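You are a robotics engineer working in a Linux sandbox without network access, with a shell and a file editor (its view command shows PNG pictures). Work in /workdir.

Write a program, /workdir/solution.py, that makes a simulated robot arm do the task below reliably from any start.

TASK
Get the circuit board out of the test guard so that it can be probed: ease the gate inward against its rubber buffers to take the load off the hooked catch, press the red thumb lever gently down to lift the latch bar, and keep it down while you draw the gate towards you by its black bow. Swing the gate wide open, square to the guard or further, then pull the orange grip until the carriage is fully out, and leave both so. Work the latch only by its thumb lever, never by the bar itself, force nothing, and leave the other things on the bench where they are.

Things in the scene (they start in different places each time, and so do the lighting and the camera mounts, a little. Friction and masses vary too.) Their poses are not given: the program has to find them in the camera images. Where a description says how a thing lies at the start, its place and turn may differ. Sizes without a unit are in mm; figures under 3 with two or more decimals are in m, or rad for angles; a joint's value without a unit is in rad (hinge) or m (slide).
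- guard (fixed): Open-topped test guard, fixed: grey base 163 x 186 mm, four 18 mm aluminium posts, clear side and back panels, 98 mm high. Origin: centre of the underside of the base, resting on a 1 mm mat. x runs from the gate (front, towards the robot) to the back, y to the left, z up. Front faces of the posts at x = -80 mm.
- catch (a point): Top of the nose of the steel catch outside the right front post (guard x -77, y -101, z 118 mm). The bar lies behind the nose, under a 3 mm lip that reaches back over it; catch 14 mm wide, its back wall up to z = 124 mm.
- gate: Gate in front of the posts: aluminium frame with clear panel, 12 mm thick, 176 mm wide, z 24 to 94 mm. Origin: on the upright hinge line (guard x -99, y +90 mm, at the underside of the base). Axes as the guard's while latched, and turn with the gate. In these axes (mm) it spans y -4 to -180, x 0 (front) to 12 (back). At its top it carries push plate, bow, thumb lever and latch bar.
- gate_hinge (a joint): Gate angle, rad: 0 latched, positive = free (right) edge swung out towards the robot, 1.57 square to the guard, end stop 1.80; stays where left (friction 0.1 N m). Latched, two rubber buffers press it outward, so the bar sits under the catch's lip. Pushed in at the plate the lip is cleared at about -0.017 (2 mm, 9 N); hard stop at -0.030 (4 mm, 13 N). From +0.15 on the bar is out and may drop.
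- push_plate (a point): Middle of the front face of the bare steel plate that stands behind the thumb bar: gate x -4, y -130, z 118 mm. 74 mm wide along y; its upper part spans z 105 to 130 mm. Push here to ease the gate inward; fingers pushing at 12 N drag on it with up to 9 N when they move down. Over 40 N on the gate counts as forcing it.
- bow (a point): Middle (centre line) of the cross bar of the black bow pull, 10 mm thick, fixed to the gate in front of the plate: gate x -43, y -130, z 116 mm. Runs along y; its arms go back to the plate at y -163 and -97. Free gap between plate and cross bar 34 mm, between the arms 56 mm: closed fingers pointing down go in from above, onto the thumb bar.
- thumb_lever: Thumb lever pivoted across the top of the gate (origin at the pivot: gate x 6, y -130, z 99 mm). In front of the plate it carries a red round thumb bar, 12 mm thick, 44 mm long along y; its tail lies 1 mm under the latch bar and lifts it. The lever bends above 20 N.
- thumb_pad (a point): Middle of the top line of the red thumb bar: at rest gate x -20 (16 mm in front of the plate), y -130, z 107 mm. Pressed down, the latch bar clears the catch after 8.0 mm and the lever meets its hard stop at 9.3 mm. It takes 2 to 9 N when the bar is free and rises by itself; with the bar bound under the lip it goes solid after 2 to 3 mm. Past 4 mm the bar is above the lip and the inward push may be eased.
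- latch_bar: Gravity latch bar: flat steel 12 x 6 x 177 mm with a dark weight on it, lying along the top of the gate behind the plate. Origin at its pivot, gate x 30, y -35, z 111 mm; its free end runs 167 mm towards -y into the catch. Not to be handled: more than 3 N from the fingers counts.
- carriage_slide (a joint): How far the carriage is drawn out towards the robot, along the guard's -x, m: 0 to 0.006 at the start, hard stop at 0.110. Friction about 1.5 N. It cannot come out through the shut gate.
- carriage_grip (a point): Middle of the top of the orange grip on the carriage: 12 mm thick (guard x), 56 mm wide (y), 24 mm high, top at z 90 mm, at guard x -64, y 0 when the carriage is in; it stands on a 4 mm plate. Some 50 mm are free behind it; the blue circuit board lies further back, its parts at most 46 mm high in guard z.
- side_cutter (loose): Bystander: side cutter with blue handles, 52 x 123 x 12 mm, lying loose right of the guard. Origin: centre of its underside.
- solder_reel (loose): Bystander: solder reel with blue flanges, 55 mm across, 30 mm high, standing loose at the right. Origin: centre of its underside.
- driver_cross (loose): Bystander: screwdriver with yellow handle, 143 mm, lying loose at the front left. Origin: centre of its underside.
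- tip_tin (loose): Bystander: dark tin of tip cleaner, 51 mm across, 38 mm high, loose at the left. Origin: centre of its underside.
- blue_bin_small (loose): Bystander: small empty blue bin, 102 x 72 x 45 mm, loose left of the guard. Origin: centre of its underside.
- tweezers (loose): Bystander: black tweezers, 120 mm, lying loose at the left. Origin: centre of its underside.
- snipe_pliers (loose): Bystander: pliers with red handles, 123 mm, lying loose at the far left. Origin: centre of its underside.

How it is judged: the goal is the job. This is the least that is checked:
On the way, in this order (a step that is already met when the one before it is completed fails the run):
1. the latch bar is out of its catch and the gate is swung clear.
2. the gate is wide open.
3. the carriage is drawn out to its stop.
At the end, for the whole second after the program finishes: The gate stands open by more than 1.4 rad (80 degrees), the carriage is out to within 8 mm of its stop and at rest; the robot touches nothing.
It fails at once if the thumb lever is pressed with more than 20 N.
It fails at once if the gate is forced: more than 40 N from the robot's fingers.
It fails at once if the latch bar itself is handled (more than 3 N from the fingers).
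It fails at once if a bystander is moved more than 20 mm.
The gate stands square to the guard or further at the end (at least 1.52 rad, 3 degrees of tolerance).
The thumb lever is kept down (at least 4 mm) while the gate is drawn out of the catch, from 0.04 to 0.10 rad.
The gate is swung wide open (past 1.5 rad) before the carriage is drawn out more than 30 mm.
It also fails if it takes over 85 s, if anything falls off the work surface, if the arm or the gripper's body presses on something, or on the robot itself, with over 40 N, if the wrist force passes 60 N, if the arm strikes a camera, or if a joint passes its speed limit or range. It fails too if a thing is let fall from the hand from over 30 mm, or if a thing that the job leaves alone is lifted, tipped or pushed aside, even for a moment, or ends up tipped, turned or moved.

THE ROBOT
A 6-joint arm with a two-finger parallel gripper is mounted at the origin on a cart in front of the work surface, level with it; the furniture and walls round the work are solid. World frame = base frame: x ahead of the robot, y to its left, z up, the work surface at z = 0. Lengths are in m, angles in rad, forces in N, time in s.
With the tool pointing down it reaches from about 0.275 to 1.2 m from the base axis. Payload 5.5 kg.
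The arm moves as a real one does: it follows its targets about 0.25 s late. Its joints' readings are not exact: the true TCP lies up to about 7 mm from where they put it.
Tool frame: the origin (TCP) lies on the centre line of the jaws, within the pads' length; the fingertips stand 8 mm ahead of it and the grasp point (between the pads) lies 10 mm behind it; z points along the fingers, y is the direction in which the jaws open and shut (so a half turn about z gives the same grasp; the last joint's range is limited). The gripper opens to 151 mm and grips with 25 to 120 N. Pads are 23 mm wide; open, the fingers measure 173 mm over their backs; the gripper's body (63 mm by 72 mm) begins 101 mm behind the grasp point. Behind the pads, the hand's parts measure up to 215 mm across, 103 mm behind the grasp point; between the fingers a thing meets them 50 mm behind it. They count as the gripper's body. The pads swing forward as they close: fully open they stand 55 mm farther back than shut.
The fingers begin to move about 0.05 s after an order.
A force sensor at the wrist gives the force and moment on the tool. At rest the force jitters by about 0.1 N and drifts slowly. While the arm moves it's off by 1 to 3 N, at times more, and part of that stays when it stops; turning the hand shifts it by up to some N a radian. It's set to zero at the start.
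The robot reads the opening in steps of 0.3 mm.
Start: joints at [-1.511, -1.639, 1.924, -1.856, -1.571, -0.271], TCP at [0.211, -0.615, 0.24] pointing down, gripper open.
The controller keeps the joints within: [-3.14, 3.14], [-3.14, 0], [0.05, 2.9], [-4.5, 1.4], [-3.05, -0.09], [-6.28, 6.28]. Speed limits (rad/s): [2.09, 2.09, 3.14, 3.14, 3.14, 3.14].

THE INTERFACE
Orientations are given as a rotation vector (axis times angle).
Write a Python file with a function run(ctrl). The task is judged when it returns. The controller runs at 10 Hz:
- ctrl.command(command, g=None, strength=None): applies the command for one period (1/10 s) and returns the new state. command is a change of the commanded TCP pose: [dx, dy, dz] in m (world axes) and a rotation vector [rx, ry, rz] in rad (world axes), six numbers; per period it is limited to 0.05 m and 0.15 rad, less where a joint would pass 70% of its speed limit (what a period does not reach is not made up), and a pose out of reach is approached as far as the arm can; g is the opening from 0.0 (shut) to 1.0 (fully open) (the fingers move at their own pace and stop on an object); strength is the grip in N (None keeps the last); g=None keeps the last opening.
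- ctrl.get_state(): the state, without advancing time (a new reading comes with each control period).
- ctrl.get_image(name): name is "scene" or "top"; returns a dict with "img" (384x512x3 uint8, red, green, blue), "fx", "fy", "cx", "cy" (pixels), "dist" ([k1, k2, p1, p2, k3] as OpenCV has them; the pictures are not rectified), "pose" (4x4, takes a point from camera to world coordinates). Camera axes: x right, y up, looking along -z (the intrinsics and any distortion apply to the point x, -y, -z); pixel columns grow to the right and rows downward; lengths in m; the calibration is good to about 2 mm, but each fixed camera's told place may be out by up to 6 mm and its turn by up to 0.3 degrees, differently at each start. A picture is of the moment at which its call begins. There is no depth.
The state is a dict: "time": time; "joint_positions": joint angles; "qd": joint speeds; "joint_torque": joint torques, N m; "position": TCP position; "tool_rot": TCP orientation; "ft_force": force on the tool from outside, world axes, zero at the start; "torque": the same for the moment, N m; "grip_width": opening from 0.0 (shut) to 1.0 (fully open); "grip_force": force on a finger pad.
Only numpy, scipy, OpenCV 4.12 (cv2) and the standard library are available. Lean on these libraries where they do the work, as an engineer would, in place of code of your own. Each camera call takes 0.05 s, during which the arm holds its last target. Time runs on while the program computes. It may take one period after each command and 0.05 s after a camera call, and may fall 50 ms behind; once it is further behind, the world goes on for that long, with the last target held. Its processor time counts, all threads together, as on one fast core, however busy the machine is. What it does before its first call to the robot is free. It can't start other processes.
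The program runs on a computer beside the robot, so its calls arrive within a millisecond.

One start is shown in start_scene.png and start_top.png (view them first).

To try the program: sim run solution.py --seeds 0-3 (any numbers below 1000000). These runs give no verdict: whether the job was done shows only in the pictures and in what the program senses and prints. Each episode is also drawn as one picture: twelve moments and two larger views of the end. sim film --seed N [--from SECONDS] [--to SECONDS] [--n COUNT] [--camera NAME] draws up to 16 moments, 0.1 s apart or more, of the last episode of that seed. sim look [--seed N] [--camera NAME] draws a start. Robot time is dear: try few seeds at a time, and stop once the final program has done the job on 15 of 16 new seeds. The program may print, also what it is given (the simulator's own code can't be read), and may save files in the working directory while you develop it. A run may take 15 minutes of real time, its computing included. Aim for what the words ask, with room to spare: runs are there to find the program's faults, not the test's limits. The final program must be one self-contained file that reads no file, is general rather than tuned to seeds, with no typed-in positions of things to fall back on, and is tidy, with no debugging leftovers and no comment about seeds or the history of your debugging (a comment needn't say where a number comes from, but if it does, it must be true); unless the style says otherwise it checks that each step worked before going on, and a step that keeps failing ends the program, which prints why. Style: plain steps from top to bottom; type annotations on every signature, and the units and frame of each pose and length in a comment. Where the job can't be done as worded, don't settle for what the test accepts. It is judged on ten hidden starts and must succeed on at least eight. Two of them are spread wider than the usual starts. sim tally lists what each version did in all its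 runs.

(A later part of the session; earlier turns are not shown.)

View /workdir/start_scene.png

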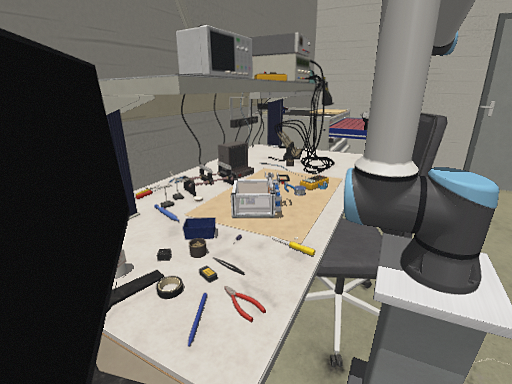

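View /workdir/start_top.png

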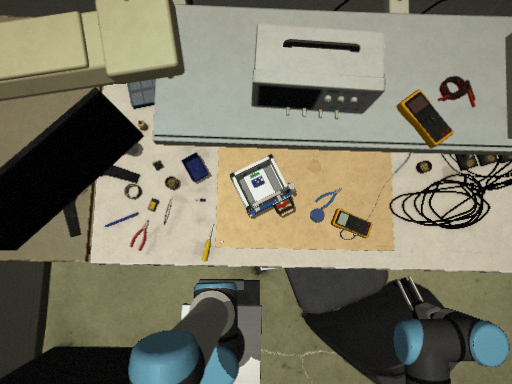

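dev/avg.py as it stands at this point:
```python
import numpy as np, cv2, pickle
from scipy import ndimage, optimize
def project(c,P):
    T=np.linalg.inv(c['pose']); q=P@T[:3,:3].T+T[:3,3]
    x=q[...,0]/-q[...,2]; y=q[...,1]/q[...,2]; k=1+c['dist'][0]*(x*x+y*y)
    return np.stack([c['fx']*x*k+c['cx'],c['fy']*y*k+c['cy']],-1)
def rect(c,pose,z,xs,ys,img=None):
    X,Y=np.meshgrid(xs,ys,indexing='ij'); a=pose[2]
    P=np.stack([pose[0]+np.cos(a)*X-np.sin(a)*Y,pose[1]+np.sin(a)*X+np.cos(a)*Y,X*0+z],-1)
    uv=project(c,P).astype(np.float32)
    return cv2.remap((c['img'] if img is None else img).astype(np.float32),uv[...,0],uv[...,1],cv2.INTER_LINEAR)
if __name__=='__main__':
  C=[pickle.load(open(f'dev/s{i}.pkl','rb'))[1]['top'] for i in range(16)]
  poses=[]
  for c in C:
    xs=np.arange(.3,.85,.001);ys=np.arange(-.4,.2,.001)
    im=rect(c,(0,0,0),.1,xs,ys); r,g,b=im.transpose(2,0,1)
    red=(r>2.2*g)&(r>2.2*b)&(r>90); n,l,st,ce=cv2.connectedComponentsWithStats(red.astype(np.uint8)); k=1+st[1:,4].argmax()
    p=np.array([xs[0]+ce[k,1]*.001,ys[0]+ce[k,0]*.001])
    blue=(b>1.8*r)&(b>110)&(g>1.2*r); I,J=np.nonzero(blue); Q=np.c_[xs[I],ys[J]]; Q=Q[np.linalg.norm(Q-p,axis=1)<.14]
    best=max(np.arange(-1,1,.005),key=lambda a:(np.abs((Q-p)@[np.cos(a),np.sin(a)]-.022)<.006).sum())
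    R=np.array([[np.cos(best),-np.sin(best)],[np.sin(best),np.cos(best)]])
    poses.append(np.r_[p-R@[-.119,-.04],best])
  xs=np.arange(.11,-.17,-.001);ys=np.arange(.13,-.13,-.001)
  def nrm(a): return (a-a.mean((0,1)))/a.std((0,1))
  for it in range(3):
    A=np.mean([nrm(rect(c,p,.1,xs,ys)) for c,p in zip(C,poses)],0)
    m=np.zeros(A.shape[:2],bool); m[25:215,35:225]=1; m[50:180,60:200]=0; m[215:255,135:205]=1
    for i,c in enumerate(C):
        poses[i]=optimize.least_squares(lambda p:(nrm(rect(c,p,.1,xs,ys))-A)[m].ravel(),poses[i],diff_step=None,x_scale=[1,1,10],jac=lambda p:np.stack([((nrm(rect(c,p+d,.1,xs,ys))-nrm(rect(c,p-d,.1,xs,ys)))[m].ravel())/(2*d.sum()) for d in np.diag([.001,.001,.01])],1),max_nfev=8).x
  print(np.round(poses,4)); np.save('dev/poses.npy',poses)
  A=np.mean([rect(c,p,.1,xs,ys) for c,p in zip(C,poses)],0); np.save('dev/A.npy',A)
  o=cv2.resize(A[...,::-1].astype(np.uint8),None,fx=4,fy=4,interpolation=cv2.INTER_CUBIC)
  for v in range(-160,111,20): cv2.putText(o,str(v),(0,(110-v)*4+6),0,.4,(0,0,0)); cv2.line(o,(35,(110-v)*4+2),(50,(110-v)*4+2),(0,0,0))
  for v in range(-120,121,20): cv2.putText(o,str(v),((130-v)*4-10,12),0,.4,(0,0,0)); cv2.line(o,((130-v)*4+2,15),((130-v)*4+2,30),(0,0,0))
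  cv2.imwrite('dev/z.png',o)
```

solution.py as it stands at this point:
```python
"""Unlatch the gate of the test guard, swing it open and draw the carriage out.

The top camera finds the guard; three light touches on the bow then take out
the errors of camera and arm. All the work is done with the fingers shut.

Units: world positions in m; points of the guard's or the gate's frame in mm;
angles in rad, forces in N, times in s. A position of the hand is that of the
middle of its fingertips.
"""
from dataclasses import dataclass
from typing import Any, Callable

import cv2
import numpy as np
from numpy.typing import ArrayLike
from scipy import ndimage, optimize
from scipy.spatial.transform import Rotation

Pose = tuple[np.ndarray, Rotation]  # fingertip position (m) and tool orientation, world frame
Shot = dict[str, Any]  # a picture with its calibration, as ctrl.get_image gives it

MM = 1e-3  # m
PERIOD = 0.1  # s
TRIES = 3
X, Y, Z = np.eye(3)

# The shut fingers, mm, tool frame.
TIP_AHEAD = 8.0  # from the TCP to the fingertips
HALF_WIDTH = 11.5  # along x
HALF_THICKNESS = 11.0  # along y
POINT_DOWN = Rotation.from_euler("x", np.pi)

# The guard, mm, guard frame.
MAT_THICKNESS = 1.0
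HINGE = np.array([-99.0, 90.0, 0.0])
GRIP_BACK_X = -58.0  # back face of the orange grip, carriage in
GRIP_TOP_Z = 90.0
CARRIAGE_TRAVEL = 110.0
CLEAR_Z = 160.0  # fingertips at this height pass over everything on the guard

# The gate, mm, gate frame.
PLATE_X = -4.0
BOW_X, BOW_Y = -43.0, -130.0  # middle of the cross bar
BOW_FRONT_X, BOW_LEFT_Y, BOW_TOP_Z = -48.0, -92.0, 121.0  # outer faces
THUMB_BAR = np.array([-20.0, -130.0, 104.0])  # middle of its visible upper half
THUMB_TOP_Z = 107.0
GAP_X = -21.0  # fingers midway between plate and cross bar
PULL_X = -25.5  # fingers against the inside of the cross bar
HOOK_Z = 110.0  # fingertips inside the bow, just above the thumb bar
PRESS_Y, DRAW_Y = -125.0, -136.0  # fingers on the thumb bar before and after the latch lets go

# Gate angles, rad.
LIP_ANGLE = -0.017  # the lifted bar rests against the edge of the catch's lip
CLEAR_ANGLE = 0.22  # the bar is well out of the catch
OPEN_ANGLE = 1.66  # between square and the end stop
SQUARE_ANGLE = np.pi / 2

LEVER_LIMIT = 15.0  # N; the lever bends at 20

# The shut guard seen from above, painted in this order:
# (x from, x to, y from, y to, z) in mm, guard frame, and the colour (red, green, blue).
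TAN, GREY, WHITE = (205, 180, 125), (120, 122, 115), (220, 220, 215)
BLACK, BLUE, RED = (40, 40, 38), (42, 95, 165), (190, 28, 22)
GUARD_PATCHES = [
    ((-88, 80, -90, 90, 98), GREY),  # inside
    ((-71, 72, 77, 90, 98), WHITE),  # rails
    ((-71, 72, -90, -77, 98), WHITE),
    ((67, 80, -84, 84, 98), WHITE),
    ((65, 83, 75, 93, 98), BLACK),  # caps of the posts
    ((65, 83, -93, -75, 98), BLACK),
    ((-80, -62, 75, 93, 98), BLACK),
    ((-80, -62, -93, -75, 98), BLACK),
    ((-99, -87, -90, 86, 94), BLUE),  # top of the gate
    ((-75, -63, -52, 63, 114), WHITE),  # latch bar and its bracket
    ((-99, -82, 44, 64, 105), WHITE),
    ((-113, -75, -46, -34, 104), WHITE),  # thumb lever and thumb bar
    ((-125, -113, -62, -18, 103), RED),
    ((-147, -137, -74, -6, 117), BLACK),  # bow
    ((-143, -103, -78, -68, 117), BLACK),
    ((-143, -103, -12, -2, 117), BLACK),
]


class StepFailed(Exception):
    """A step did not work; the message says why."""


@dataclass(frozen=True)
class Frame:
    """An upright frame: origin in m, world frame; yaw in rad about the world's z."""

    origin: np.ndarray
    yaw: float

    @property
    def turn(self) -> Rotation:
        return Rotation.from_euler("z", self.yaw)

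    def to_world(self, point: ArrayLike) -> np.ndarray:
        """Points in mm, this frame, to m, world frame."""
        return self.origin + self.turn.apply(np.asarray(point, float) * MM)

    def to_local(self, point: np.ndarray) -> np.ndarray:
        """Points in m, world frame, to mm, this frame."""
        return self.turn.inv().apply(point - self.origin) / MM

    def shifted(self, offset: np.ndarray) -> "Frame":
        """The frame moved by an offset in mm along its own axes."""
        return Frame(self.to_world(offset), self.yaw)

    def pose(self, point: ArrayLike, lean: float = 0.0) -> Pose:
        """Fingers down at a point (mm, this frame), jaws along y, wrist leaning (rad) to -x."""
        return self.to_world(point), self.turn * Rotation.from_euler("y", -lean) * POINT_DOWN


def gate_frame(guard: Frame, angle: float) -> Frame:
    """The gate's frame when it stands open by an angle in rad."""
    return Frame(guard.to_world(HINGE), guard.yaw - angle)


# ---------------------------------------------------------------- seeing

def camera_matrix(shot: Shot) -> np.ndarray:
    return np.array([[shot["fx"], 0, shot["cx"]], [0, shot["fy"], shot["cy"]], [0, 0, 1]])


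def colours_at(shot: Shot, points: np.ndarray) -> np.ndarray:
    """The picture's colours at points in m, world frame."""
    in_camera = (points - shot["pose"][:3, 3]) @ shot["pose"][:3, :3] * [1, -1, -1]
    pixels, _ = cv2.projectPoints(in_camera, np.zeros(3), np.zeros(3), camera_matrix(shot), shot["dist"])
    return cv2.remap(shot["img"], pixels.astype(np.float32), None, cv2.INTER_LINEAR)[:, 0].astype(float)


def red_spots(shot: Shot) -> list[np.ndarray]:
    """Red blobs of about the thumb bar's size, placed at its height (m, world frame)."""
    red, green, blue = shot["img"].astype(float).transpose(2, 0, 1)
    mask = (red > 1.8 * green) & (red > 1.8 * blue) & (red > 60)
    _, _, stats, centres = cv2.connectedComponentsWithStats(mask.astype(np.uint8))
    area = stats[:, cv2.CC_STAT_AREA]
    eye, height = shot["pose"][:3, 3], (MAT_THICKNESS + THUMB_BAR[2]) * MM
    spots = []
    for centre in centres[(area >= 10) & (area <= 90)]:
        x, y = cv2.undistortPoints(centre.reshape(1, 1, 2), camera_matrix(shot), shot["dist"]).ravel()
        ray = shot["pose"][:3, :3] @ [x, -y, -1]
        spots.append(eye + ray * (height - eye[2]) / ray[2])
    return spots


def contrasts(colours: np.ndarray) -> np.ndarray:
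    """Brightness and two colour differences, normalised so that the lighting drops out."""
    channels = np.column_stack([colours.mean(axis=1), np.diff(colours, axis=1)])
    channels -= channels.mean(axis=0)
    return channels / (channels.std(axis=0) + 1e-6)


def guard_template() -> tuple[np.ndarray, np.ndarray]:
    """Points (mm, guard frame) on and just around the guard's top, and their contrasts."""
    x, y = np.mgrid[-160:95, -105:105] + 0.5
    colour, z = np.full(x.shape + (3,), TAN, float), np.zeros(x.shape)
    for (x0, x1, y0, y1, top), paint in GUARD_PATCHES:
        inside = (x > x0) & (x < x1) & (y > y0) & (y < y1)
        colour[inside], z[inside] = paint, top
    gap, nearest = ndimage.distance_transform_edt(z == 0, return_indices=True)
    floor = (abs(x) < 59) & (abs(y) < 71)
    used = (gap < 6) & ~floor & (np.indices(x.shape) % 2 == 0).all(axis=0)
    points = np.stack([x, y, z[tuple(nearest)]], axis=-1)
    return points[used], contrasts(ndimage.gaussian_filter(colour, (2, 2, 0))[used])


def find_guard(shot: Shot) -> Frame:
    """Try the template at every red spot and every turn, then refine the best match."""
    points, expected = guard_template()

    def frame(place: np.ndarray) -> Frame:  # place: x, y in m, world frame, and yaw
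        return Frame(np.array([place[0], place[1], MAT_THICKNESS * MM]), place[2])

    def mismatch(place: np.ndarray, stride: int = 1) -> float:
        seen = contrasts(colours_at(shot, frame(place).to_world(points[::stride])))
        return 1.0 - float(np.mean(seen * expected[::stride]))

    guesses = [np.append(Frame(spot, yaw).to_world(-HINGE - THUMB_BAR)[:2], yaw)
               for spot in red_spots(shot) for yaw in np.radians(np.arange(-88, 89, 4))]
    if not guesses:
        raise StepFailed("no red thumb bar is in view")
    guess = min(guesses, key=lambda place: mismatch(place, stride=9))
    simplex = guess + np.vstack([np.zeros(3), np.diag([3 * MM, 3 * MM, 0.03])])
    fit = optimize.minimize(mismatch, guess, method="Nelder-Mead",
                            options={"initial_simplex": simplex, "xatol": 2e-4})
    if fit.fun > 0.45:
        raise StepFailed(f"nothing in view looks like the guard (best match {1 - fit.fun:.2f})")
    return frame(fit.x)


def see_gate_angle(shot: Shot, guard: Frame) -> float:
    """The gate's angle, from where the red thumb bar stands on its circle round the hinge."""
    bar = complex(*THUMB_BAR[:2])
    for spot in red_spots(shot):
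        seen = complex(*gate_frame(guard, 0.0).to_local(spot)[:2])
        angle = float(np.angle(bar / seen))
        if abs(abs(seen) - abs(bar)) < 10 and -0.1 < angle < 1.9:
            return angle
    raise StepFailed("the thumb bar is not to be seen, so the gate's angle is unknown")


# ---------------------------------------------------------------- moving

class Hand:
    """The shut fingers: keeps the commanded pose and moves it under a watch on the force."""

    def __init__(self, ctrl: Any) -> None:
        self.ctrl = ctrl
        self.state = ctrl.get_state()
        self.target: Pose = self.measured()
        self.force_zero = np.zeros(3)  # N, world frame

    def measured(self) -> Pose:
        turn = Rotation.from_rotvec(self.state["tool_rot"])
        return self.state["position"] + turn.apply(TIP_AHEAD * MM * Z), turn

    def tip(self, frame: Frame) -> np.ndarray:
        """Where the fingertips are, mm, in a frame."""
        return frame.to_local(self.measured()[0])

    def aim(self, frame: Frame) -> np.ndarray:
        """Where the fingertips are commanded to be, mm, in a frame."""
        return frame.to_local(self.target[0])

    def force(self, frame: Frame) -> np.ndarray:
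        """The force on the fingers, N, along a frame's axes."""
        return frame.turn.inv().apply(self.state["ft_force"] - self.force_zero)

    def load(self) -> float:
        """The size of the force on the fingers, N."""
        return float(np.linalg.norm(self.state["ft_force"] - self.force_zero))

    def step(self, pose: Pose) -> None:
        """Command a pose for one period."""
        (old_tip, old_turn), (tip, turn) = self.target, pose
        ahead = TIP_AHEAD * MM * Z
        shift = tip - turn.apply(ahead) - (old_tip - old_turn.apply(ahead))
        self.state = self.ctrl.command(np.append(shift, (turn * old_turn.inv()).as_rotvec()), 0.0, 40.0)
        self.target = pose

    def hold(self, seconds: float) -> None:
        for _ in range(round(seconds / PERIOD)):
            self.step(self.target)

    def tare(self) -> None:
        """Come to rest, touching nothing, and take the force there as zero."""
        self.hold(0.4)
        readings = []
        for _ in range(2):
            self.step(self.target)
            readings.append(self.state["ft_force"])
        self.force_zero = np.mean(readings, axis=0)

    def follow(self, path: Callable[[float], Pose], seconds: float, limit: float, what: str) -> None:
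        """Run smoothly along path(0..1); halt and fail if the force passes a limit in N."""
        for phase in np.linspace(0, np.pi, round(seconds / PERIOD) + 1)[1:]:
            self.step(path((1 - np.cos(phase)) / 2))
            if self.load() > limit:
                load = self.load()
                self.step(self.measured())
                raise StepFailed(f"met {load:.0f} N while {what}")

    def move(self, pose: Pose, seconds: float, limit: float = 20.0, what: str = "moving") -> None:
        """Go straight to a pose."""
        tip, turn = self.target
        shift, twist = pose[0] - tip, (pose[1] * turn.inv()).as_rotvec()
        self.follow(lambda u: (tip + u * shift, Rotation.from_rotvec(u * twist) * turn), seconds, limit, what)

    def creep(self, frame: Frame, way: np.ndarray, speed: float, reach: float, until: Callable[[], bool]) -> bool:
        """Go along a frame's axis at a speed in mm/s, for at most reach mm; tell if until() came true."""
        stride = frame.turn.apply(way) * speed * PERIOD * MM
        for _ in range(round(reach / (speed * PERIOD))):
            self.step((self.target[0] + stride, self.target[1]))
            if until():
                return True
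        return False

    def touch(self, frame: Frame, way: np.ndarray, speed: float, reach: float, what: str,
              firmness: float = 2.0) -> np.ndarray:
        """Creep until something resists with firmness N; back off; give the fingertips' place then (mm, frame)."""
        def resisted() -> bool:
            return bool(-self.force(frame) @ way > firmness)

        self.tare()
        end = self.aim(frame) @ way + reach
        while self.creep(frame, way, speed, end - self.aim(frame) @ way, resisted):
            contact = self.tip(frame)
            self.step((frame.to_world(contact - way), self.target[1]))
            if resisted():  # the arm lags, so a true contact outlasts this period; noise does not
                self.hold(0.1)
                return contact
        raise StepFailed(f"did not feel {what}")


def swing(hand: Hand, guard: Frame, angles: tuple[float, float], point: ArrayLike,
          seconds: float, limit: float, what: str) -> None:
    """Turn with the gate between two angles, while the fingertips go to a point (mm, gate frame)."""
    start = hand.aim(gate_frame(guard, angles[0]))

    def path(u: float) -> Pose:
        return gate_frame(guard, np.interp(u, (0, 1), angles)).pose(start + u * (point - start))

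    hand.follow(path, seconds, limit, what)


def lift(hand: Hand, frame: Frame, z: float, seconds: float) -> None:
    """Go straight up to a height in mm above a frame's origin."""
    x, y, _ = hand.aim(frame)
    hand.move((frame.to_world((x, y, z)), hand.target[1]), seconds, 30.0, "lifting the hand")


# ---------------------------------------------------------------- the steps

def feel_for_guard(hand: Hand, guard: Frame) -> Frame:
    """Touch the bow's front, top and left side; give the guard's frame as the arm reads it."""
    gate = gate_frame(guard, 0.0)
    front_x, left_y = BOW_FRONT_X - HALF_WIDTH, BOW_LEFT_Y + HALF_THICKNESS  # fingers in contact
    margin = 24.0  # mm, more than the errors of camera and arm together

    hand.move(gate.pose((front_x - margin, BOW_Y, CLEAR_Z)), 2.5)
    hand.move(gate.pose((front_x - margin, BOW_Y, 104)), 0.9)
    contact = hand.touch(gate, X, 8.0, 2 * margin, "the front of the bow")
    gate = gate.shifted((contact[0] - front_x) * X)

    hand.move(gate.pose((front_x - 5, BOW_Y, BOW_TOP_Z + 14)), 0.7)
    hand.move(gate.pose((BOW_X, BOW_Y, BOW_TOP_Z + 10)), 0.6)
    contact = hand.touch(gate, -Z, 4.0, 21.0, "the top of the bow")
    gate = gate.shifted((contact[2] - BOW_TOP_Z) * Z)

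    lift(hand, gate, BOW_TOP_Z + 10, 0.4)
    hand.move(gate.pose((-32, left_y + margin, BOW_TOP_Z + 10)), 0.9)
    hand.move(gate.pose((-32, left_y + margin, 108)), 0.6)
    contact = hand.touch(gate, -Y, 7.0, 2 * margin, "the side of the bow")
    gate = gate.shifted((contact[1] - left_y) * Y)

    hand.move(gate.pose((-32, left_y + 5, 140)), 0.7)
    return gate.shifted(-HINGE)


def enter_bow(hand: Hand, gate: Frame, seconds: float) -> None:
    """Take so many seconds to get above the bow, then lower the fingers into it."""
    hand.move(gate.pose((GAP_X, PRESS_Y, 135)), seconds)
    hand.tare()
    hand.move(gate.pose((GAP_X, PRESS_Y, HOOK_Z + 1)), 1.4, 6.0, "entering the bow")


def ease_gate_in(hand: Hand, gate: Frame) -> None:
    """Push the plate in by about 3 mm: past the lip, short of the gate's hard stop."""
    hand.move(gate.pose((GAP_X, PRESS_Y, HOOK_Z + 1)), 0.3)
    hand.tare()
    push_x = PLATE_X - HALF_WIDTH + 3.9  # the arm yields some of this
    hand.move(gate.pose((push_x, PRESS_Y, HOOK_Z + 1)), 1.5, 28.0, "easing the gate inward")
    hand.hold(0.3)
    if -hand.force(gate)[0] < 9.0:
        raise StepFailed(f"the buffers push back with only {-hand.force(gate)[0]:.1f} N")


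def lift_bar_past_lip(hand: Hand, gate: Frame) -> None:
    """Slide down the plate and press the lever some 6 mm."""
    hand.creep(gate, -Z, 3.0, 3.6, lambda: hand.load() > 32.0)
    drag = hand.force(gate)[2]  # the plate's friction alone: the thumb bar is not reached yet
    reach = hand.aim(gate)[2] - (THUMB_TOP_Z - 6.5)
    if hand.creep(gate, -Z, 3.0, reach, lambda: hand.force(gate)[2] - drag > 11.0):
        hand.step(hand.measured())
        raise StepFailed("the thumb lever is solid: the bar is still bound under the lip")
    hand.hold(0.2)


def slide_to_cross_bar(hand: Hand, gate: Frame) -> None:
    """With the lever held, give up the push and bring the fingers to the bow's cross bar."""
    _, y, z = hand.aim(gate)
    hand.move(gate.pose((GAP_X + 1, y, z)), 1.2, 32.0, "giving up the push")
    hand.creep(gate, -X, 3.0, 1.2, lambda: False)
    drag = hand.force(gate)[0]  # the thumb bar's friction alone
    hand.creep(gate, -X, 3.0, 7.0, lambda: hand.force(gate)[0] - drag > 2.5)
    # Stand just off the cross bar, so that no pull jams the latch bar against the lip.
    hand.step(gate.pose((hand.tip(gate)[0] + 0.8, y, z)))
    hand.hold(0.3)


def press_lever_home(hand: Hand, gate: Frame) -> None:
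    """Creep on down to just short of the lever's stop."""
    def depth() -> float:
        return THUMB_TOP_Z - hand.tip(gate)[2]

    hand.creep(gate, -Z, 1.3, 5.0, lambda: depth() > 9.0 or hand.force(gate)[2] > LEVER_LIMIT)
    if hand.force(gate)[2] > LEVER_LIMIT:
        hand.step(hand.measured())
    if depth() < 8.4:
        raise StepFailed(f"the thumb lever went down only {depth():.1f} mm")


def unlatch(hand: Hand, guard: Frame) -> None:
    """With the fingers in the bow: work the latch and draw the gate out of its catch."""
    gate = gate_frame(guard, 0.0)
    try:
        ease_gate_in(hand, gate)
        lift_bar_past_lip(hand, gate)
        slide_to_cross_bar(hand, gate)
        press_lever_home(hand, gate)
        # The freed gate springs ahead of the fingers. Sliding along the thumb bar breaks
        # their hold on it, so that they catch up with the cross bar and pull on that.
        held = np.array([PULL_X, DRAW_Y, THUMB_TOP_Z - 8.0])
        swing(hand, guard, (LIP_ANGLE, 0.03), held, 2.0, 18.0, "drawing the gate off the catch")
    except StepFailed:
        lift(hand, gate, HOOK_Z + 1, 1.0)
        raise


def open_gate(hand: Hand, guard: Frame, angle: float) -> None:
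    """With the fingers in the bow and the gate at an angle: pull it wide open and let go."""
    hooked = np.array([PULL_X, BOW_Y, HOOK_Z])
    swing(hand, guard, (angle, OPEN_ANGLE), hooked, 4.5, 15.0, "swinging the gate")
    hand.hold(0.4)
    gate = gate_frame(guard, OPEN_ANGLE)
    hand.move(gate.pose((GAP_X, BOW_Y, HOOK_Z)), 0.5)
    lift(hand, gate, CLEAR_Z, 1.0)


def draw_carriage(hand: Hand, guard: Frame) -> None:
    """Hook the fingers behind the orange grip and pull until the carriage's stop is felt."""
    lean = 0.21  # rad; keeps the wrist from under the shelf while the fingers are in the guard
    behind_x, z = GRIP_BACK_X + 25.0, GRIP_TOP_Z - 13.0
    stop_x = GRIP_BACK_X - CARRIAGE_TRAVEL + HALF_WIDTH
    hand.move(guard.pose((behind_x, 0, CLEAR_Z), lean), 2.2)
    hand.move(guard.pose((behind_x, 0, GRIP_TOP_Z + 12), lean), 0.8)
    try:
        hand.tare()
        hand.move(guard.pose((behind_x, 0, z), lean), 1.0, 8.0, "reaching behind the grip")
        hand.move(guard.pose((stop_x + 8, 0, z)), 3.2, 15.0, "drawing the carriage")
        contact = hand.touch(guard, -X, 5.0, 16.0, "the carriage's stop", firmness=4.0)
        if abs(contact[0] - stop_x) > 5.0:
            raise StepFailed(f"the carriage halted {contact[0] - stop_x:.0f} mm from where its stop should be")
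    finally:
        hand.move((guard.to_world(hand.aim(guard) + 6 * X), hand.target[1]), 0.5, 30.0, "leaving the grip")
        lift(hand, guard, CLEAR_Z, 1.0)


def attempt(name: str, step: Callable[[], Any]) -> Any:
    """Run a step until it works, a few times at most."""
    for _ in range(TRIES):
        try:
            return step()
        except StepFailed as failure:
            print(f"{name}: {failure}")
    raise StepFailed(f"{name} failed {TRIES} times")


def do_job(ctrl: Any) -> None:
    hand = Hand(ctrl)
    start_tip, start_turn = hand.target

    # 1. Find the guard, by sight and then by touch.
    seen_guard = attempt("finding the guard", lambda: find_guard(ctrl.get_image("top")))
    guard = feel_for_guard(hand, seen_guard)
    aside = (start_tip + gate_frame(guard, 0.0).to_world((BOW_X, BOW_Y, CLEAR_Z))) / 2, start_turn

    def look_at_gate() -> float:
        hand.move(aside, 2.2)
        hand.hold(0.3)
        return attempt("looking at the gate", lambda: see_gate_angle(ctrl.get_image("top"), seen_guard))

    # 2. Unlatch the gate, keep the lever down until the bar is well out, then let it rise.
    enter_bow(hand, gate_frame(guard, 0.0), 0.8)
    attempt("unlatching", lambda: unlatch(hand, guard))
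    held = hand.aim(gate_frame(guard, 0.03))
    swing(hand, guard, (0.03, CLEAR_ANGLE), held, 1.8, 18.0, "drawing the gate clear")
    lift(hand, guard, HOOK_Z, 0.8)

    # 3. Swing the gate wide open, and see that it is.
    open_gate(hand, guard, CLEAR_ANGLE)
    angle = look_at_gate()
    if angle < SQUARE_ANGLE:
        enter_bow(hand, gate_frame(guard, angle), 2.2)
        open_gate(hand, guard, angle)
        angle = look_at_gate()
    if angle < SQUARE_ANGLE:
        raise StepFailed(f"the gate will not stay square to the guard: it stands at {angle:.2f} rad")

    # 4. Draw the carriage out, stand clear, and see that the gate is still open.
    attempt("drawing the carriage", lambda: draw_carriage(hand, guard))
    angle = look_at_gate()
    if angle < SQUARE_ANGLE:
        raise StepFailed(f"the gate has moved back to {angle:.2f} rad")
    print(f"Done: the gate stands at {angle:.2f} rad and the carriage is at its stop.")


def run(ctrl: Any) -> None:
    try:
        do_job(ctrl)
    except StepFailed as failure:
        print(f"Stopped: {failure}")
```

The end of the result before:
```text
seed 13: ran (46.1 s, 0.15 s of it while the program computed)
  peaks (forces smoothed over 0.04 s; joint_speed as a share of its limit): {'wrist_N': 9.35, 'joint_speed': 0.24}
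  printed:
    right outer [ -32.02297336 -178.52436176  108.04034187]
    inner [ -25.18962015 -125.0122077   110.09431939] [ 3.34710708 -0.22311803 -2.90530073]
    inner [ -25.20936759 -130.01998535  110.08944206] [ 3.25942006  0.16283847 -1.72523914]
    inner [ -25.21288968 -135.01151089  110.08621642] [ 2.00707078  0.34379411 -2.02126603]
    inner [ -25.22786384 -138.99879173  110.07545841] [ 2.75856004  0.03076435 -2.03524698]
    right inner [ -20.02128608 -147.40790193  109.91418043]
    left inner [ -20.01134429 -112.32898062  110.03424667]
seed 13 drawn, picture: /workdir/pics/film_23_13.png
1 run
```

```bash
cd /workdir; python3 - <<'E'
s=open('solution.py').read()
def rep(a,b):
    global s
    assert s.count(a)==1,a
    s=s.replace(a,b)
rep("HALF_WIDTH = 11.5  # along x","HALF_WIDTH = 12.1  # along x")
rep("PULL_X = -25.5  #","PULL_X = BOW_X + 5.0 + HALF_WIDTH  #")
rep("THUMB_TOP_Z - 8.0])","THUMB_TOP_Z - 8.7])")
rep('''hand.touch(guard, -X, 5.0, 16.0, "the carriage's stop", firmness=4.0)''','''hand.touch(guard, -X, 4.0, 16.0, "the carriage's stop", firmness=3.5)''')
rep('"""Come to rest, touching nothing, and take the force there as zero."""','"""Come to rest and take the force there as zero."""')
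rep('''    bar = complex(*THUMB_BAR[:2])
    for spot in red_spots(shot):
        seen = complex(*gate_frame(guard, 0.0).to_local(spot)[:2])
        angle = float(np.angle(bar / seen))
        if abs(abs(seen) - abs(bar)) < 10 and -0.1 < angle < 1.9:
''','''    bar = complex(*THUMB_BAR[:2])
    spots = [complex(*gate_frame(guard, 0.0).to_local(spot)[:2]) for spot in red_spots(shot)]
    for seen in sorted(spots, key=lambda spot: abs(abs(spot) - abs(bar))):
        angle = float(np.angle(bar / seen))
        if abs(abs(seen) - abs(bar)) < 8 and -0.1 < angle < 1.9:
''')
rep('''        hand.hold(0.3)
        return attempt("looking''','''        hand.hold(0.7)
        hand.target = hand.measured()  # the controller drops any part of a move that was out of reach
        return attempt("looking''')
rep('''    hand.move(gate.pose((front_x - margin, BOW_Y, CLEAR_Z)), 2.5)
''','''    if hand.aim(gate)[2] < CLEAR_Z:
        lift(hand, gate, CLEAR_Z, 1.0)
    hand.move(gate.pose((front_x - margin, BOW_Y, CLEAR_Z)), 2.5)
''')
rep("guard = feel_for_guard(hand, seen_guard)",'guard = attempt("feeling for the bow", lambda: feel_for_guard(hand, seen_guard))')
open('solution.py','w').write(s)
E
cat > dev/vt.py <<'E'
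import sys,pickle,numpy as np,cv2
sys.path.insert(0,'/workdir'); import solution as S, vis
for i in range(0,16):
    s=pickle.load(open(f'dev/s{i}.pkl','rb'))[1]['top']; g=S.find_guard(s); out=[]
    row=int(vis.project(s,g.to_world([[83,93,98],[83,-93,98]]))[:,1].min())
    col=s['img'][120:165,230].astype(float); edge=120+int(np.argmax(np.diff(col[:,0]-col[:,2])))+1
    for px in (6,14):
        im=s['img'].copy(); im[row+px-30:row+px,150:380]=s['img'][min(edge,row)-30:min(edge,row),150:380]
        try: h=S.find_guard({**s,'img':im}); out.append((g.to_local(h.origin)[:2].round(1),round(np.degrees(h.yaw-g.yaw),2)))
        except S.StepFailed as e: out.append(e)
    for gain in (.55,1.35):
        try: h=S.find_guard({**s,'img':np.clip(s['img']*gain,0,255).astype(np.uint8)}); out.append(round(np.degrees(h.yaw-g.yaw),2))
        except S.StepFailed as e: out.append(e)
    print(i,round(S.see_gate_angle(s,g),3),*out)
rows,shots,(o,y)=pickle.load(open('dev/t_53769.pkl','rb'))
for sh in shots: print([S.Frame(o,y).to_local(p)[:2].round() for p in S.red_spots(sh)])
E
python3 dev/vt.py; python3 dev/mk.py; sim run dev/trace.py --seeds 5,7,3
```

```text
0 0.006 (array([-0.4,  0.1]), np.float64(0.19)) (array([-0.4,  0.7]), np.float64(0.46)) -0.01 0.01
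1 0.001 (array([-0.3,  0.1]), np.float64(0.11)) (array([-0.1,  0.3]), np.float64(0.15)) 0.08 -0.01
2 0.001 (array([-0.5, -0.1]), np.float64(0.12)) (array([-0.3,  0.4]), np.float64(0.2)) -0.1 -0.05
3 -0.008 (array([-0.2,  0.2]), np.float64(0.07)) (array([-0.2,  0.4]), np.float64(0.15)) -0.03 0.0
4 -0.0 (array([-0.1,  0.1]), np.float64(0.1)) (array([-0.1,  0.1]), np.float64(0.11)) -0.0 0.07
5 -0.004 (array([-0.3,  0.1]), np.float64(0.11)) (array([-0.2,  0.4]), np.float64(0.3)) 0.05 0.01
6 0.001 (array([-0.3,  0.2]), np.float64(0.08)) (array([-0.4,  0.8]), np.float64(0.5)) -0.03 0.02
7 0.001 (array([-0.2, -0. ]), np.float64(0.03)) (array([-0.2,  0.1]), np.float64(0.09)) -0.02 0.01
8 -0.001 (array([-0.3,  0. ]), np.float64(0.09)) (array([-0.3,  0.1]), np.float64(0.11)) -0.04 0.04
9 -0.0 (array([-0.5,  0.1]), np.float64(0.13)) (array([-0.2,  0.3]), np.float64(0.24)) -0.06 -0.02
10 -0.004 (array([-0.4,  0.2]), np.float64(0.09)) (array([-0.4,  0.7]), np.float64(0.42)) 0.09 -0.01
11 -0.001 (array([-0.2,  0.2]), np.float64(0.12)) (array([-0.1,  0.7]), np.float64(0.36)) -0.09 -0.07
12 -0.003 (array([-0.2,  0.3]), np.float64(0.08)) (array([-0.1,  0.3]), np.float64(0.12)) -0.06 -0.02
13 0.004 (array([-0.2,  0.2]), np.float64(0.12)) (array([0. , 0.3]), np.float64(0.23)) -0.02 -0.06
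14 0.001 (array([-0. , -0.1]), np.float64(-0.04)) (array([ 0. , -0.2]), np.float64(-0.24)) -0.01 -0.17
15 -0.001 (array([-0., -0.]), np.float64(0.04)) (array([-0.1, -0.1]), np.float64(-0.0)) -0.01 -0.07
[array([ 392., -618.]), array([ 390., -730.]), array([ 244., -641.]), array([ 227., -622.]), array([-119.,  -39.]), array([-338.,  436.]), array([-342.,  405.])]
[array([ 452., -677.]), array([ 397., -617.]), array([ 390., -730.]), array([ 244., -641.]), array([ 227., -622.]), array([-227.,  121.]), array([-337.,  436.]), array([-341.,  405.])]
[array([ 452., -677.]), array([ 392., -618.]), array([ 390., -730.]), array([ 244., -641.]), array([ 227., -622.]), array([-227.,  121.]), array([-338.,  436.]), array([-343.,  405.])]
seed 5: ran (64.56 s, 0.11 s of it while the program computed)
  peaks (forces smoothed over 0.04 s; joint_speed as a share of its limit): {'wrist_N': 22.19, 'joint_speed': 0.36}
  printed:
    Done: the gate stands at 1.65 rad and the carriage is at its stop.
    id 16182 guard [ 0.55  -0.108] -0.21 corr [ 3.3 -2.   4.3] angles [1.654 1.654] stop -155.4
    feel_for_guard                 t 0.3-19.3 Fmin [-8.9 -2.  -1.6] Fmax [ 2.2  9.9 10.7] end [-31.9 -77.2 130.8] [ 0.5 -0.1  0.3]
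    enter_bow                      t 19.4-22.1 Fmin [-0.9 -0.8 -0.9] Fmax [0.9 1.5 0.7] end [ -21.  -125.   113.2] [ 0.1  0.  -0.3]
    ease_gate_in                   t 22.2-24.8 Fmin [-15.2  -0.8  -0.4] Fmax [ 0.1  0.6 11.8] end [ -13.  -125.   110.9] [-15.2   0.   11.8]
    lift_bar_past_lip              t 24.9-28.5 Fmin [-15.7  -1.   12.2] Fmax [-13.1   0.7  16. ] end [ -12.7 -125.2  100.8] [-13.1  -1.   12.2]
    slide_to_cross_bar             t 28.6-31.8 Fmin [-13.5  -1.5  -2.9] Fmax [ 8.1 -0.  13. ] end [ -23.4 -125.1  100.6] [-3.7 -0.3  4.6]
    press_lever_home               t 31.9-34.1 Fmin [-5.  -0.7  2.9] Fmax [-1.6  0.2  5.1] end [ -23.  -125.1   98. ] [-1.7  0.2  4.1]
    drawing the gate off the catch t 34.2-36.1 Fmin [-1.6  0.3  2.5] Fmax [1.6 3.2 4.1] end [ -29.3 -134.6   98.5] [1.3 2.6 2.5]
    drawing the gate clear         t 36.2-37.9 Fmin [0.7 0.6 1.9] Fmax [1.9 2.8 4. ] end [ -53.2 -127.6   98.6] [1.6 1.7 2.8]
    start                          t 38.0-63.2 Fmin [-3.4 -2.5 -1. ] Fmax [2.2 2.1 3.3] end [ -87.1 -391.9  193.4] [-1.3  0.5  1.7]
    swinging the gate              t 38.8-43.2 Fmin [-1.6 -2.4 -1. ] Fmax [1.2 1.  1.3] end [-127.8   35.5  110. ] [-0.9 -0.9 -0.5]
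    draw_carriage                  t 48.1-60.3 Fmin [ -2.2  -3.  -10.1] Fmax [10.   1.7  2.7] end [-49.  -90.4 146.3] [-1.8  0.2  2.7]
seed 7: ran (63.91 s, 0.06 s of it while the program computed)
  peaks (forces smoothed over 0.04 s; joint_speed as a share of its limit): {'wrist_N': 21.78, 'joint_speed': 0.42}
  printed:
    Done: the gate stands at 1.65 rad and the carriage is at its stop.
    id 63290 guard [ 0.602 -0.224] -0.59 corr [ 1.  -2.1  4.6] angles [1.654 1.653] stop -155.0
    feel_for_guard                 t 0.2-18.8 Fmin [-8.2 -2.8 -2. ] Fmax [2.1 8.5 8.6] end [-31.9 -77.1 130.9] [0.4 0.5 0.3]
    enter_bow                      t 18.9-21.6 Fmin [-1.1 -0.9 -1.3] Fmax [0.8 0.8 0.4] end [ -21.  -125.   113.2] [ 0.2 -0.1 -0.6]
    ease_gate_in                   t 21.7-24.3 Fmin [-14.6  -1.3  -0.4] Fmax [ 0.2  0.3 11.7] end [ -13.1 -125.   110.8] [-14.6  -1.2  11.7]
    lift_bar_past_lip              t 24.4-28.0 Fmin [-15.3  -1.2  11.8] Fmax [-12.7  -0.4  16.5] end [ -12.8 -125.   100.7] [-12.8  -0.7  13. ]
    slide_to_cross_bar             t 28.1-31.2 Fmin [-12.7  -0.9  -2.7] Fmax [ 5.6  0.4 12.8] end [ -23.3 -125.   100.5] [-4.4  0.1  4.2]
    press_lever_home               t 31.3-33.5 Fmin [-5.2 -0.3  2.1] Fmax [-1.   0.2  4.8] end [ -22.7 -125.    98. ] [-1.3  0.2  3.6]
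    drawing the gate off the catch t 33.6-35.5 Fmin [-1.3  0.1  2.1] Fmax [1.5 2.4 3.8] end [ -29.3 -134.5   98.6] [1.1 1.5 2.7]
    drawing the gate clear         t 35.6-37.3 Fmin [0.6 0.5 1.6] Fmax [2.2 1.9 3. ] end [ -53.1 -127.5   98.6] [1.4 1.5 2.5]
    start                          t 37.4-62.6 Fmin [-3.5 -2.3 -1.8] Fmax [1.9 2.3 3.6] end [ -25.1 -380.3  193.2] [-1.4 -0.7  1.2]
    swinging the gate              t 38.2-42.6 Fmin [-1.4 -3.2 -1.8] Fmax [1.2 0.1 1.1] end [-127.8   35.6  110. ] [-0.1 -0.6  0.1]
    draw_carriage                  t 47.6-59.7 Fmin [-2.4 -1.9 -9. ] Fmax [8.6 1.3 2.9] end [-48.5 -90.2 146.3] [-2.4 -0.1  2.5]
seed 3: ran (63.63 s, 0.07 s of it while the program computed)
  peaks (forces smoothed over 0.04 s; joint_speed as a share of its limit): {'wrist_N': 21.11, 'joint_speed': 0.22}
  printed:
    Done: the gate stands at 1.65 rad and the carriage is at its stop.
    id 65312 guard [ 0.587 -0.126] 0.27 corr [2.5 2.1 4.7] angles [1.65  1.649] stop -155.2
    feel_for_guard                 t 0.2-18.4 Fmin [-7.7 -1.8 -2.1] Fmax [1.9 9.3 7.7] end [-31.9 -77.3 130.8] [-0.2 -0.2 -0.3]
    enter_bow                      t 18.5-21.2 Fmin [-1.  -1.1 -0.7] Fmax [1.1 0.8 0.3] end [ -21.  -125.   113.2] [-0.2  0.4  0.2]
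    ease_gate_in                   t 21.3-23.9 Fmin [-13.8  -0.2  -0.2] Fmax [0.5 1.6 7.7] end [ -13.2 -125.1  110.9] [-13.8   1.6   7.7]
    lift_bar_past_lip              t 24.0-27.6 Fmin [-14.7  -0.4   8.2] Fmax [-13.3   3.8  15.7] end [ -12.8 -125.7  101.2] [-13.3  -0.4  12.3]
    slide_to_cross_bar             t 27.7-30.9 Fmin [-13.3  -2.    0.1] Fmax [ 8.8  0.8 12.8] end [ -23.3 -125.3  100.8] [-2.8  0.5  5.1]
    press_lever_home               t 31.0-33.2 Fmin [-4.6 -0.2  3.4] Fmax [-2.   0.8  5. ] end [ -23.  -125.2   98. ] [-2.   0.8  3.4]
    drawing the gate off the catch t 33.3-35.2 Fmin [-2.1  0.1  1.9] Fmax [1.7 4.6 3.8] end [ -29.5 -134.6   98.4] [1.2 2.4 2.2]
    drawing the gate clear         t 35.3-37.0 Fmin [0.9 2.1 2.2] Fmax [1.9 3.7 2.8] end [ -53.3 -127.6   98.4] [1.8 2.5 2.4]
    start                          t 37.1-62.3 Fmin [-2.2 -1.2 -1.8] Fmax [2.2 2.8 3.8] end [-218.5 -297.9  193.2] [-0.9  0.   1.7]
    swinging the gate              t 37.9-42.3 Fmin [-1.8 -2.2 -1.2] Fmax [1.2 0.5 0.5] end [-127.8   35.5  110. ] [-0.2  0.1 -0.3]
    draw_carriage                  t 47.3-59.4 Fmin [-2.2 -1.4 -3.7] Fmax [6.8 1.7 2.1] end [-49.  -90.4 146.3] [-0.8 -1.3  2.1]
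seed 3 drawn, picture: /workdir/pics/film_26_3.png
seed 5 drawn, picture: /workdir/pics/film_26_5.png
seed 7 drawn, picture: /workdir/pics/film_26_7.png
3 run
```

```bash
cd /workdir; python3 - <<'E'
s=open('solution.py').read()
def rep(a,b):
    global s
    assert s.count(a)==1,a
    s=s.replace(a,b)
rep("(front_x - 5, BOW_Y, BOW_TOP_Z + 14)","(front_x - 5, BOW_Y, BOW_TOP_Z + 19)")
rep("(BOW_X, BOW_Y, BOW_TOP_Z + 10)","(BOW_X, BOW_Y, BOW_TOP_Z + 14)")
rep("-Z, 4.0, 21.0,","-Z, 4.0, 25.0,")
rep("lift(hand, gate, BOW_TOP_Z + 10, 0.4)","lift(hand, gate, BOW_TOP_Z + 12, 0.4)")
rep("(-32, left_y + margin, BOW_TOP_Z + 10)","(-32, left_y + margin, BOW_TOP_Z + 12)")
rep("    behind_x, z = GRIP_BACK_X + 25.0, GRIP_TOP_Z - 13.0\n","    behind_x, z = GRIP_BACK_X + 25.0, GRIP_TOP_Z - 13.0  # mm, guard frame\n")
rep("    stop_x = GRIP_BACK_X - CARRIAGE_TRAVEL + HALF_WIDTH\n","    stop_x = GRIP_BACK_X - CARRIAGE_TRAVEL + HALF_WIDTH  # mm, guard frame: fingers, carriage out\n")
rep("    push_x = PLATE_X - HALF_WIDTH + 3.9  # the arm yields some of this","    push_x = PLATE_X - HALF_WIDTH + 3.9  # mm, gate frame; the arm yields some of the 3.9")
rep("HALF_THICKNESS  # fingers in contact","HALF_THICKNESS  # in contact; mm, gate frame")
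rep("THUMB_TOP_Z - 8.7])","THUMB_TOP_Z - 8.7])  # mm, gate frame")
rep("    hooked = np.array([PULL_X, BOW_Y, HOOK_Z])\n","    hooked = np.array([PULL_X, BOW_Y, HOOK_Z])  # mm, gate frame\n")
rep("    def depth() -> float:\n","    def depth() -> float:  # mm\n")
rep("    aside = (start_tip","\n    # A pose (m, world frame) halfway back to the start, where the arm does not hide the guard.\n    aside = (start_tip")
rep("CLEAR_ANGLE = 0.22","FREE_ANGLE = 0.03  # the bar has passed over the lip\nCLEAR_ANGLE = 0.22")
rep("(LIP_ANGLE, 0.03)","(LIP_ANGLE, FREE_ANGLE)")
rep("hand.aim(gate_frame(guard, 0.03))","hand.aim(gate_frame(guard, FREE_ANGLE))  # mm, gate frame")
rep("(0.03, CLEAR_ANGLE)","(FREE_ANGLE, CLEAR_ANGLE)")
rep("ANGLE, FREE_ANGLE), held, 2.0","ANGLE, FREE_ANGLE), held, 2.0") 
rep("angles: tuple[float, float], point: ArrayLike","angles: tuple[float, float], point: np.ndarray")
open('solution.py','w').write(s)
E
sim run solution.py --seeds 1000-1007
```

```text
seed 1000: ran (65.03 s, 0.18 s of it while the program computed)
  peaks (forces smoothed over 0.04 s; joint_speed as a share of its limit): {'wrist_N': 23.28, 'joint_speed': 0.32}
  printed:
    Done: the gate stands at 1.66 rad and the carriage is at its stop.
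seed 1001: ran (64.33 s, 0.07 s of it while the program computed)
  peaks (forces smoothed over 0.04 s; joint_speed as a share of its limit): {'wrist_N': 21.98, 'joint_speed': 0.3}
  printed:
    Done: the gate stands at 1.66 rad and the carriage is at its stop.
seed 1002: ran (64.06 s, 0.11 s of it while the program computed)
  peaks (forces smoothed over 0.04 s; joint_speed as a share of its limit): {'wrist_N': 20.38, 'joint_speed': 0.32}
  printed:
    Done: the gate stands at 1.66 rad and the carriage is at its stop.
seed 1003: ran (65.21 s, 0.16 s of it while the program computed)
  peaks (forces smoothed over 0.04 s; joint_speed as a share of its limit): {'wrist_N': 20.39, 'joint_speed': 0.27}
  printed:
    Done: the gate stands at 1.66 rad and the carriage is at its stop.
seed 1004: ran (64.13 s, 0.08 s of it while the program computed)
  peaks (forces smoothed over 0.04 s; joint_speed as a share of its limit): {'wrist_N': 23.21, 'joint_speed': 0.39}
  printed:
    Done: the gate stands at 1.65 rad and the carriage is at its stop.
seed 1005: ran (64.69 s, 0.14 s of it while the program computed)
  peaks (forces smoothed over 0.04 s; joint_speed as a share of its limit): {'wrist_N': 22.69, 'joint_speed': 0.31}
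  printed:
    Done: the gate stands at 1.65 rad and the carriage is at its stop.
seed 1006: ran (65.29 s, 0.14 s of it while the program computed)
  peaks (forces smoothed over 0.04 s; joint_speed as a share of its limit): {'wrist_N': 20.78, 'joint_speed': 0.38}
  printed:
    Done: the gate stands at 1.65 rad and the carriage is at its stop.
seed 1007: ran (64.8 s, 0.25 s of it while the program computed)
  peaks (forces smoothed over 0.04 s; joint_speed as a share of its limit): {'wrist_N': 22.82, 'joint_speed': 0.35}
  printed:
    Done: the gate stands at 1.65 rad and the carriage is at its stop.
seed 1000 drawn, picture: /workdir/pics/film_34_1000.png
seed 1001 drawn, picture: /workdir/pics/film_34_1001.png
seed 1002 drawn, picture: /workdir/pics/film_34_1002.png
seed 1003 drawn, picture: /workdir/pics/film_34_1003.png
seed 1004 drawn, picture: /workdir/pics/film_34_1004.png
seed 1005 drawn, picture: /workdir/pics/film_34_1005.png
seed 1006 drawn, picture: /workdir/pics/film_34_1006.png
seed 1007 drawn, picture: /workdir/pics/film_34_1007.png
8 run
```

```bash
cd /workdir; sim run solution.py --seeds 1008-1015 | grep -v -e drawn -e printed; python3 - <<'E'
import cv2,numpy as np,glob
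T=[cv2.resize(cv2.imread(sorted(glob.glob(f'pics/film_*_{s}.png'))[-1])[825:1015,130:450],None,fx=1.4,fy=1.4,interpolation=cv2.INTER_CUBIC) for s in range(1000,1016)]
cv2.imwrite('dev/z.png',np.vstack([np.hstack(T[i:i+4]) for i in range(0,16,4)]))
E
sim tally
```

View /workdir/dev/z.png

```text
seed 1008: ran (64.21 s, 0.16 s of it while the program computed)
  peaks (forces smoothed over 0.04 s; joint_speed as a share of its limit): {'wrist_N': 19.79, 'joint_speed': 0.24}
    Done: the gate stands at 1.65 rad and the carriage is at its stop.
seed 1009: ran (64.2 s, 0.15 s of it while the program computed)
  peaks (forces smoothed over 0.04 s; joint_speed as a share of its limit): {'wrist_N': 21.34, 'joint_speed': 0.33}
    Done: the gate stands at 1.66 rad and the carriage is at its stop.
seed 1010: ran (65.93 s, 0.18 s of it while the program computed)
  peaks (forces smoothed over 0.04 s; joint_speed as a share of its limit): {'wrist_N': 20.17, 'joint_speed': 0.21}
    Done: the gate stands at 1.65 rad and the carriage is at its stop.
seed 1011: ran (64.99 s, 0.14 s of it while the program computed)
  peaks (forces smoothed over 0.04 s; joint_speed as a share of its limit): {'wrist_N': 21.28, 'joint_speed': 0.36}
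    Done: the gate stands at 1.66 rad and the carriage is at its stop.
seed 1012: ran (64.68 s, 0.13 s of it while the program computed)
  peaks (forces smoothed over 0.04 s; joint_speed as a share of its limit): {'wrist_N': 21.41, 'joint_speed': 0.33}
    Done: the gate stands at 1.66 rad and the carriage is at its stop.
seed 1013: ran (65.83 s, 0.17 s of it while the program computed)
  peaks (forces smoothed over 0.04 s; joint_speed as a share of its limit): {'wrist_N': 21.78, 'joint_speed': 0.24}
    Done: the gate stands at 1.66 rad and the carriage is at its stop.
seed 1014: ran (65.65 s, 0.2 s of it while the program computed)
  peaks (forces smoothed over 0.04 s; joint_speed as a share of its limit): {'wrist_N': 19.48, 'joint_speed': 0.24}
    Done: the gate stands at 1.66 rad and the carriage is at its stop.
seed 1015: ran (67.18 s, 0.13 s of it while the program computed)
  peaks (forces smoothed over 0.04 s; joint_speed as a share of its limit): {'wrist_N': 22.06, 'joint_speed': 0.26}
    Done: the gate stands at 1.65 rad and the carriage is at its stop.
8 run
version 1, dev/grab.py: 2 runs, on seeds 0-1; peak wrist force 0 N, highest fall 0 mm, largest shift of a thing to be left alone 0 mm
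version 2, dev/grab.py: 16 runs, on seeds 0-15; peak wrist force 0 N, highest fall 0 mm, largest shift of a thing to be left alone 0 mm
version 3, dev/e1.py: 1 runs, on seeds 3; peak wrist force 11 N, highest fall 0 mm, largest shift of a thing to be left alone 0 mm
version 4, dev/e2.py: 1 runs, on seeds 3; peak wrist force 22 N, highest fall 0 mm, largest shift of a thing to be left alone 0 mm
version 5, dev/e2.py: 1 runs, on seeds 3; peak wrist force 23 N, highest fall 0 mm, largest shift of a thing to be left alone 0 mm
version 6, dev/trace.py: 1 runs, on seeds 13; peak wrist force 22 N, highest fall 0 mm, largest shift of a thing to be left alone 0 mm
version 7, dev/e3.py: 1 runs, on seeds 13; peak wrist force 9 N, highest fall 0 mm, largest shift of a thing to be left alone 0 mm
version 8, dev/trace.py: 3 runs, on seeds 3,5,7; peak wrist force 22 N, highest fall 0 mm, largest shift of a thing to be left alone 0 mm
version 9, solution.py as it stands: 16 runs, on seeds 1000-1015; peak wrist force 23 N, highest fall 0 mm, largest shift of a thing to be left alone 0 mm
```

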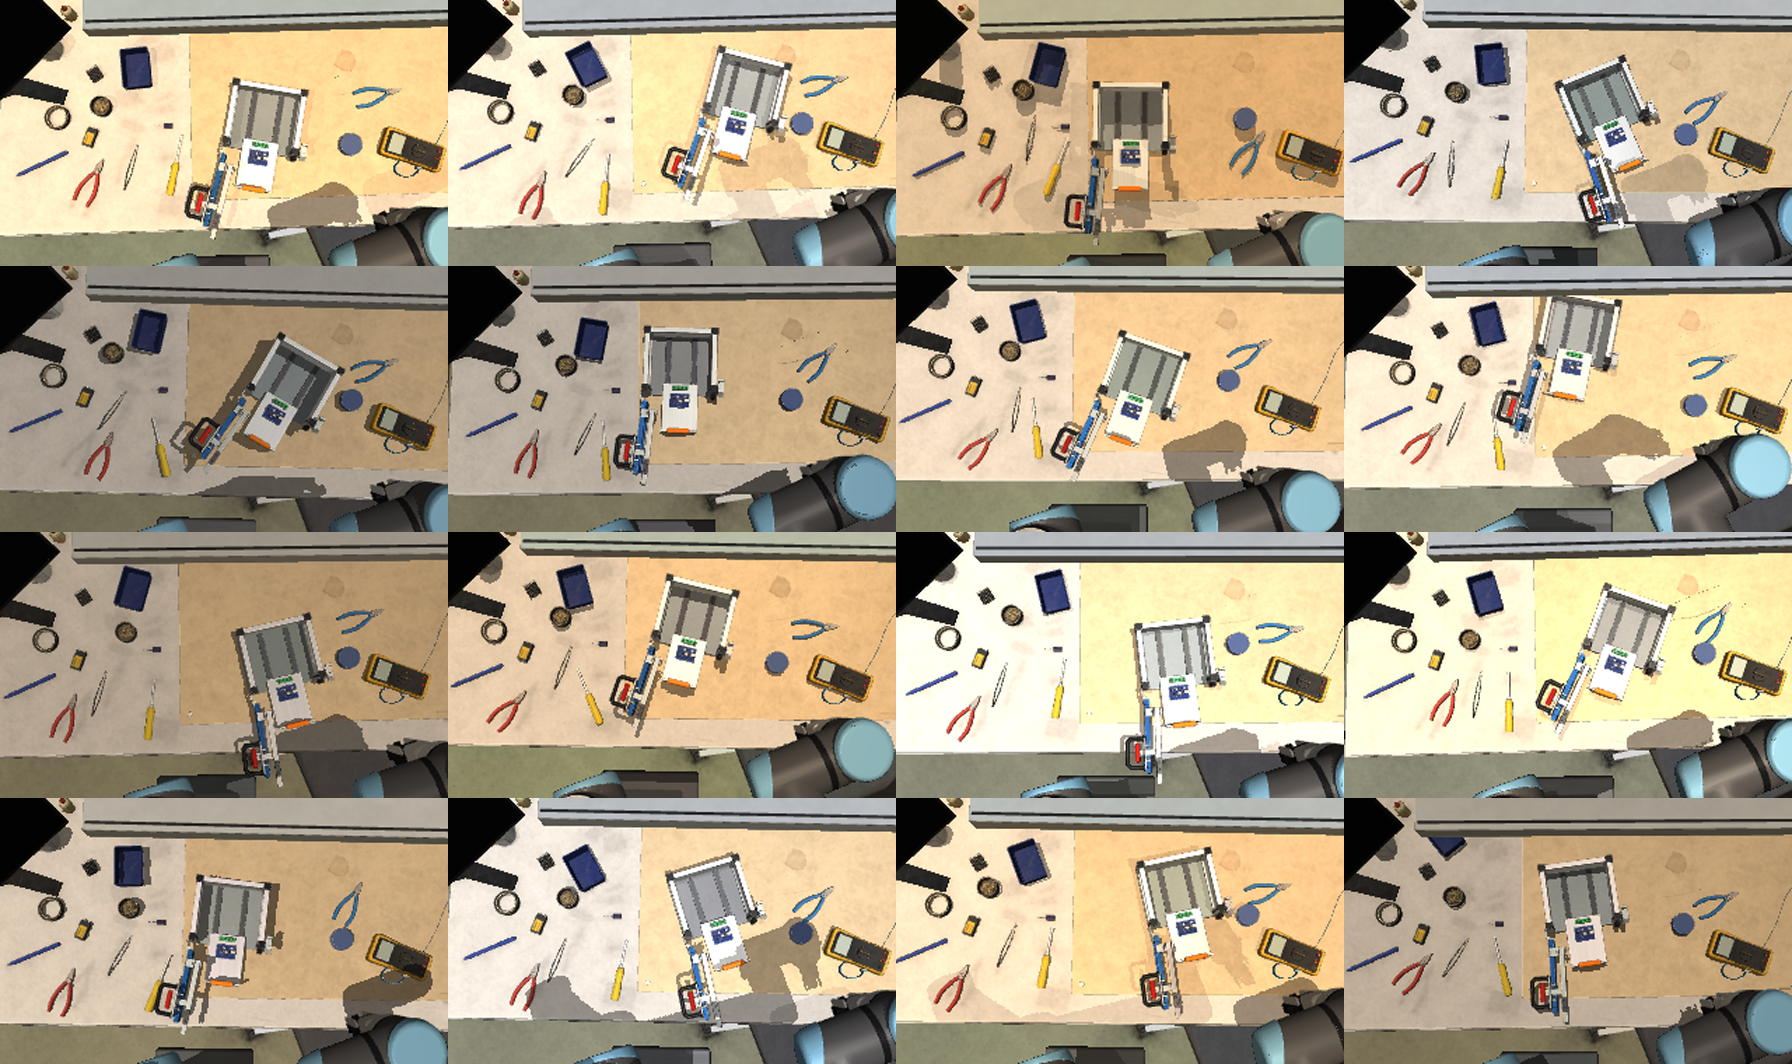

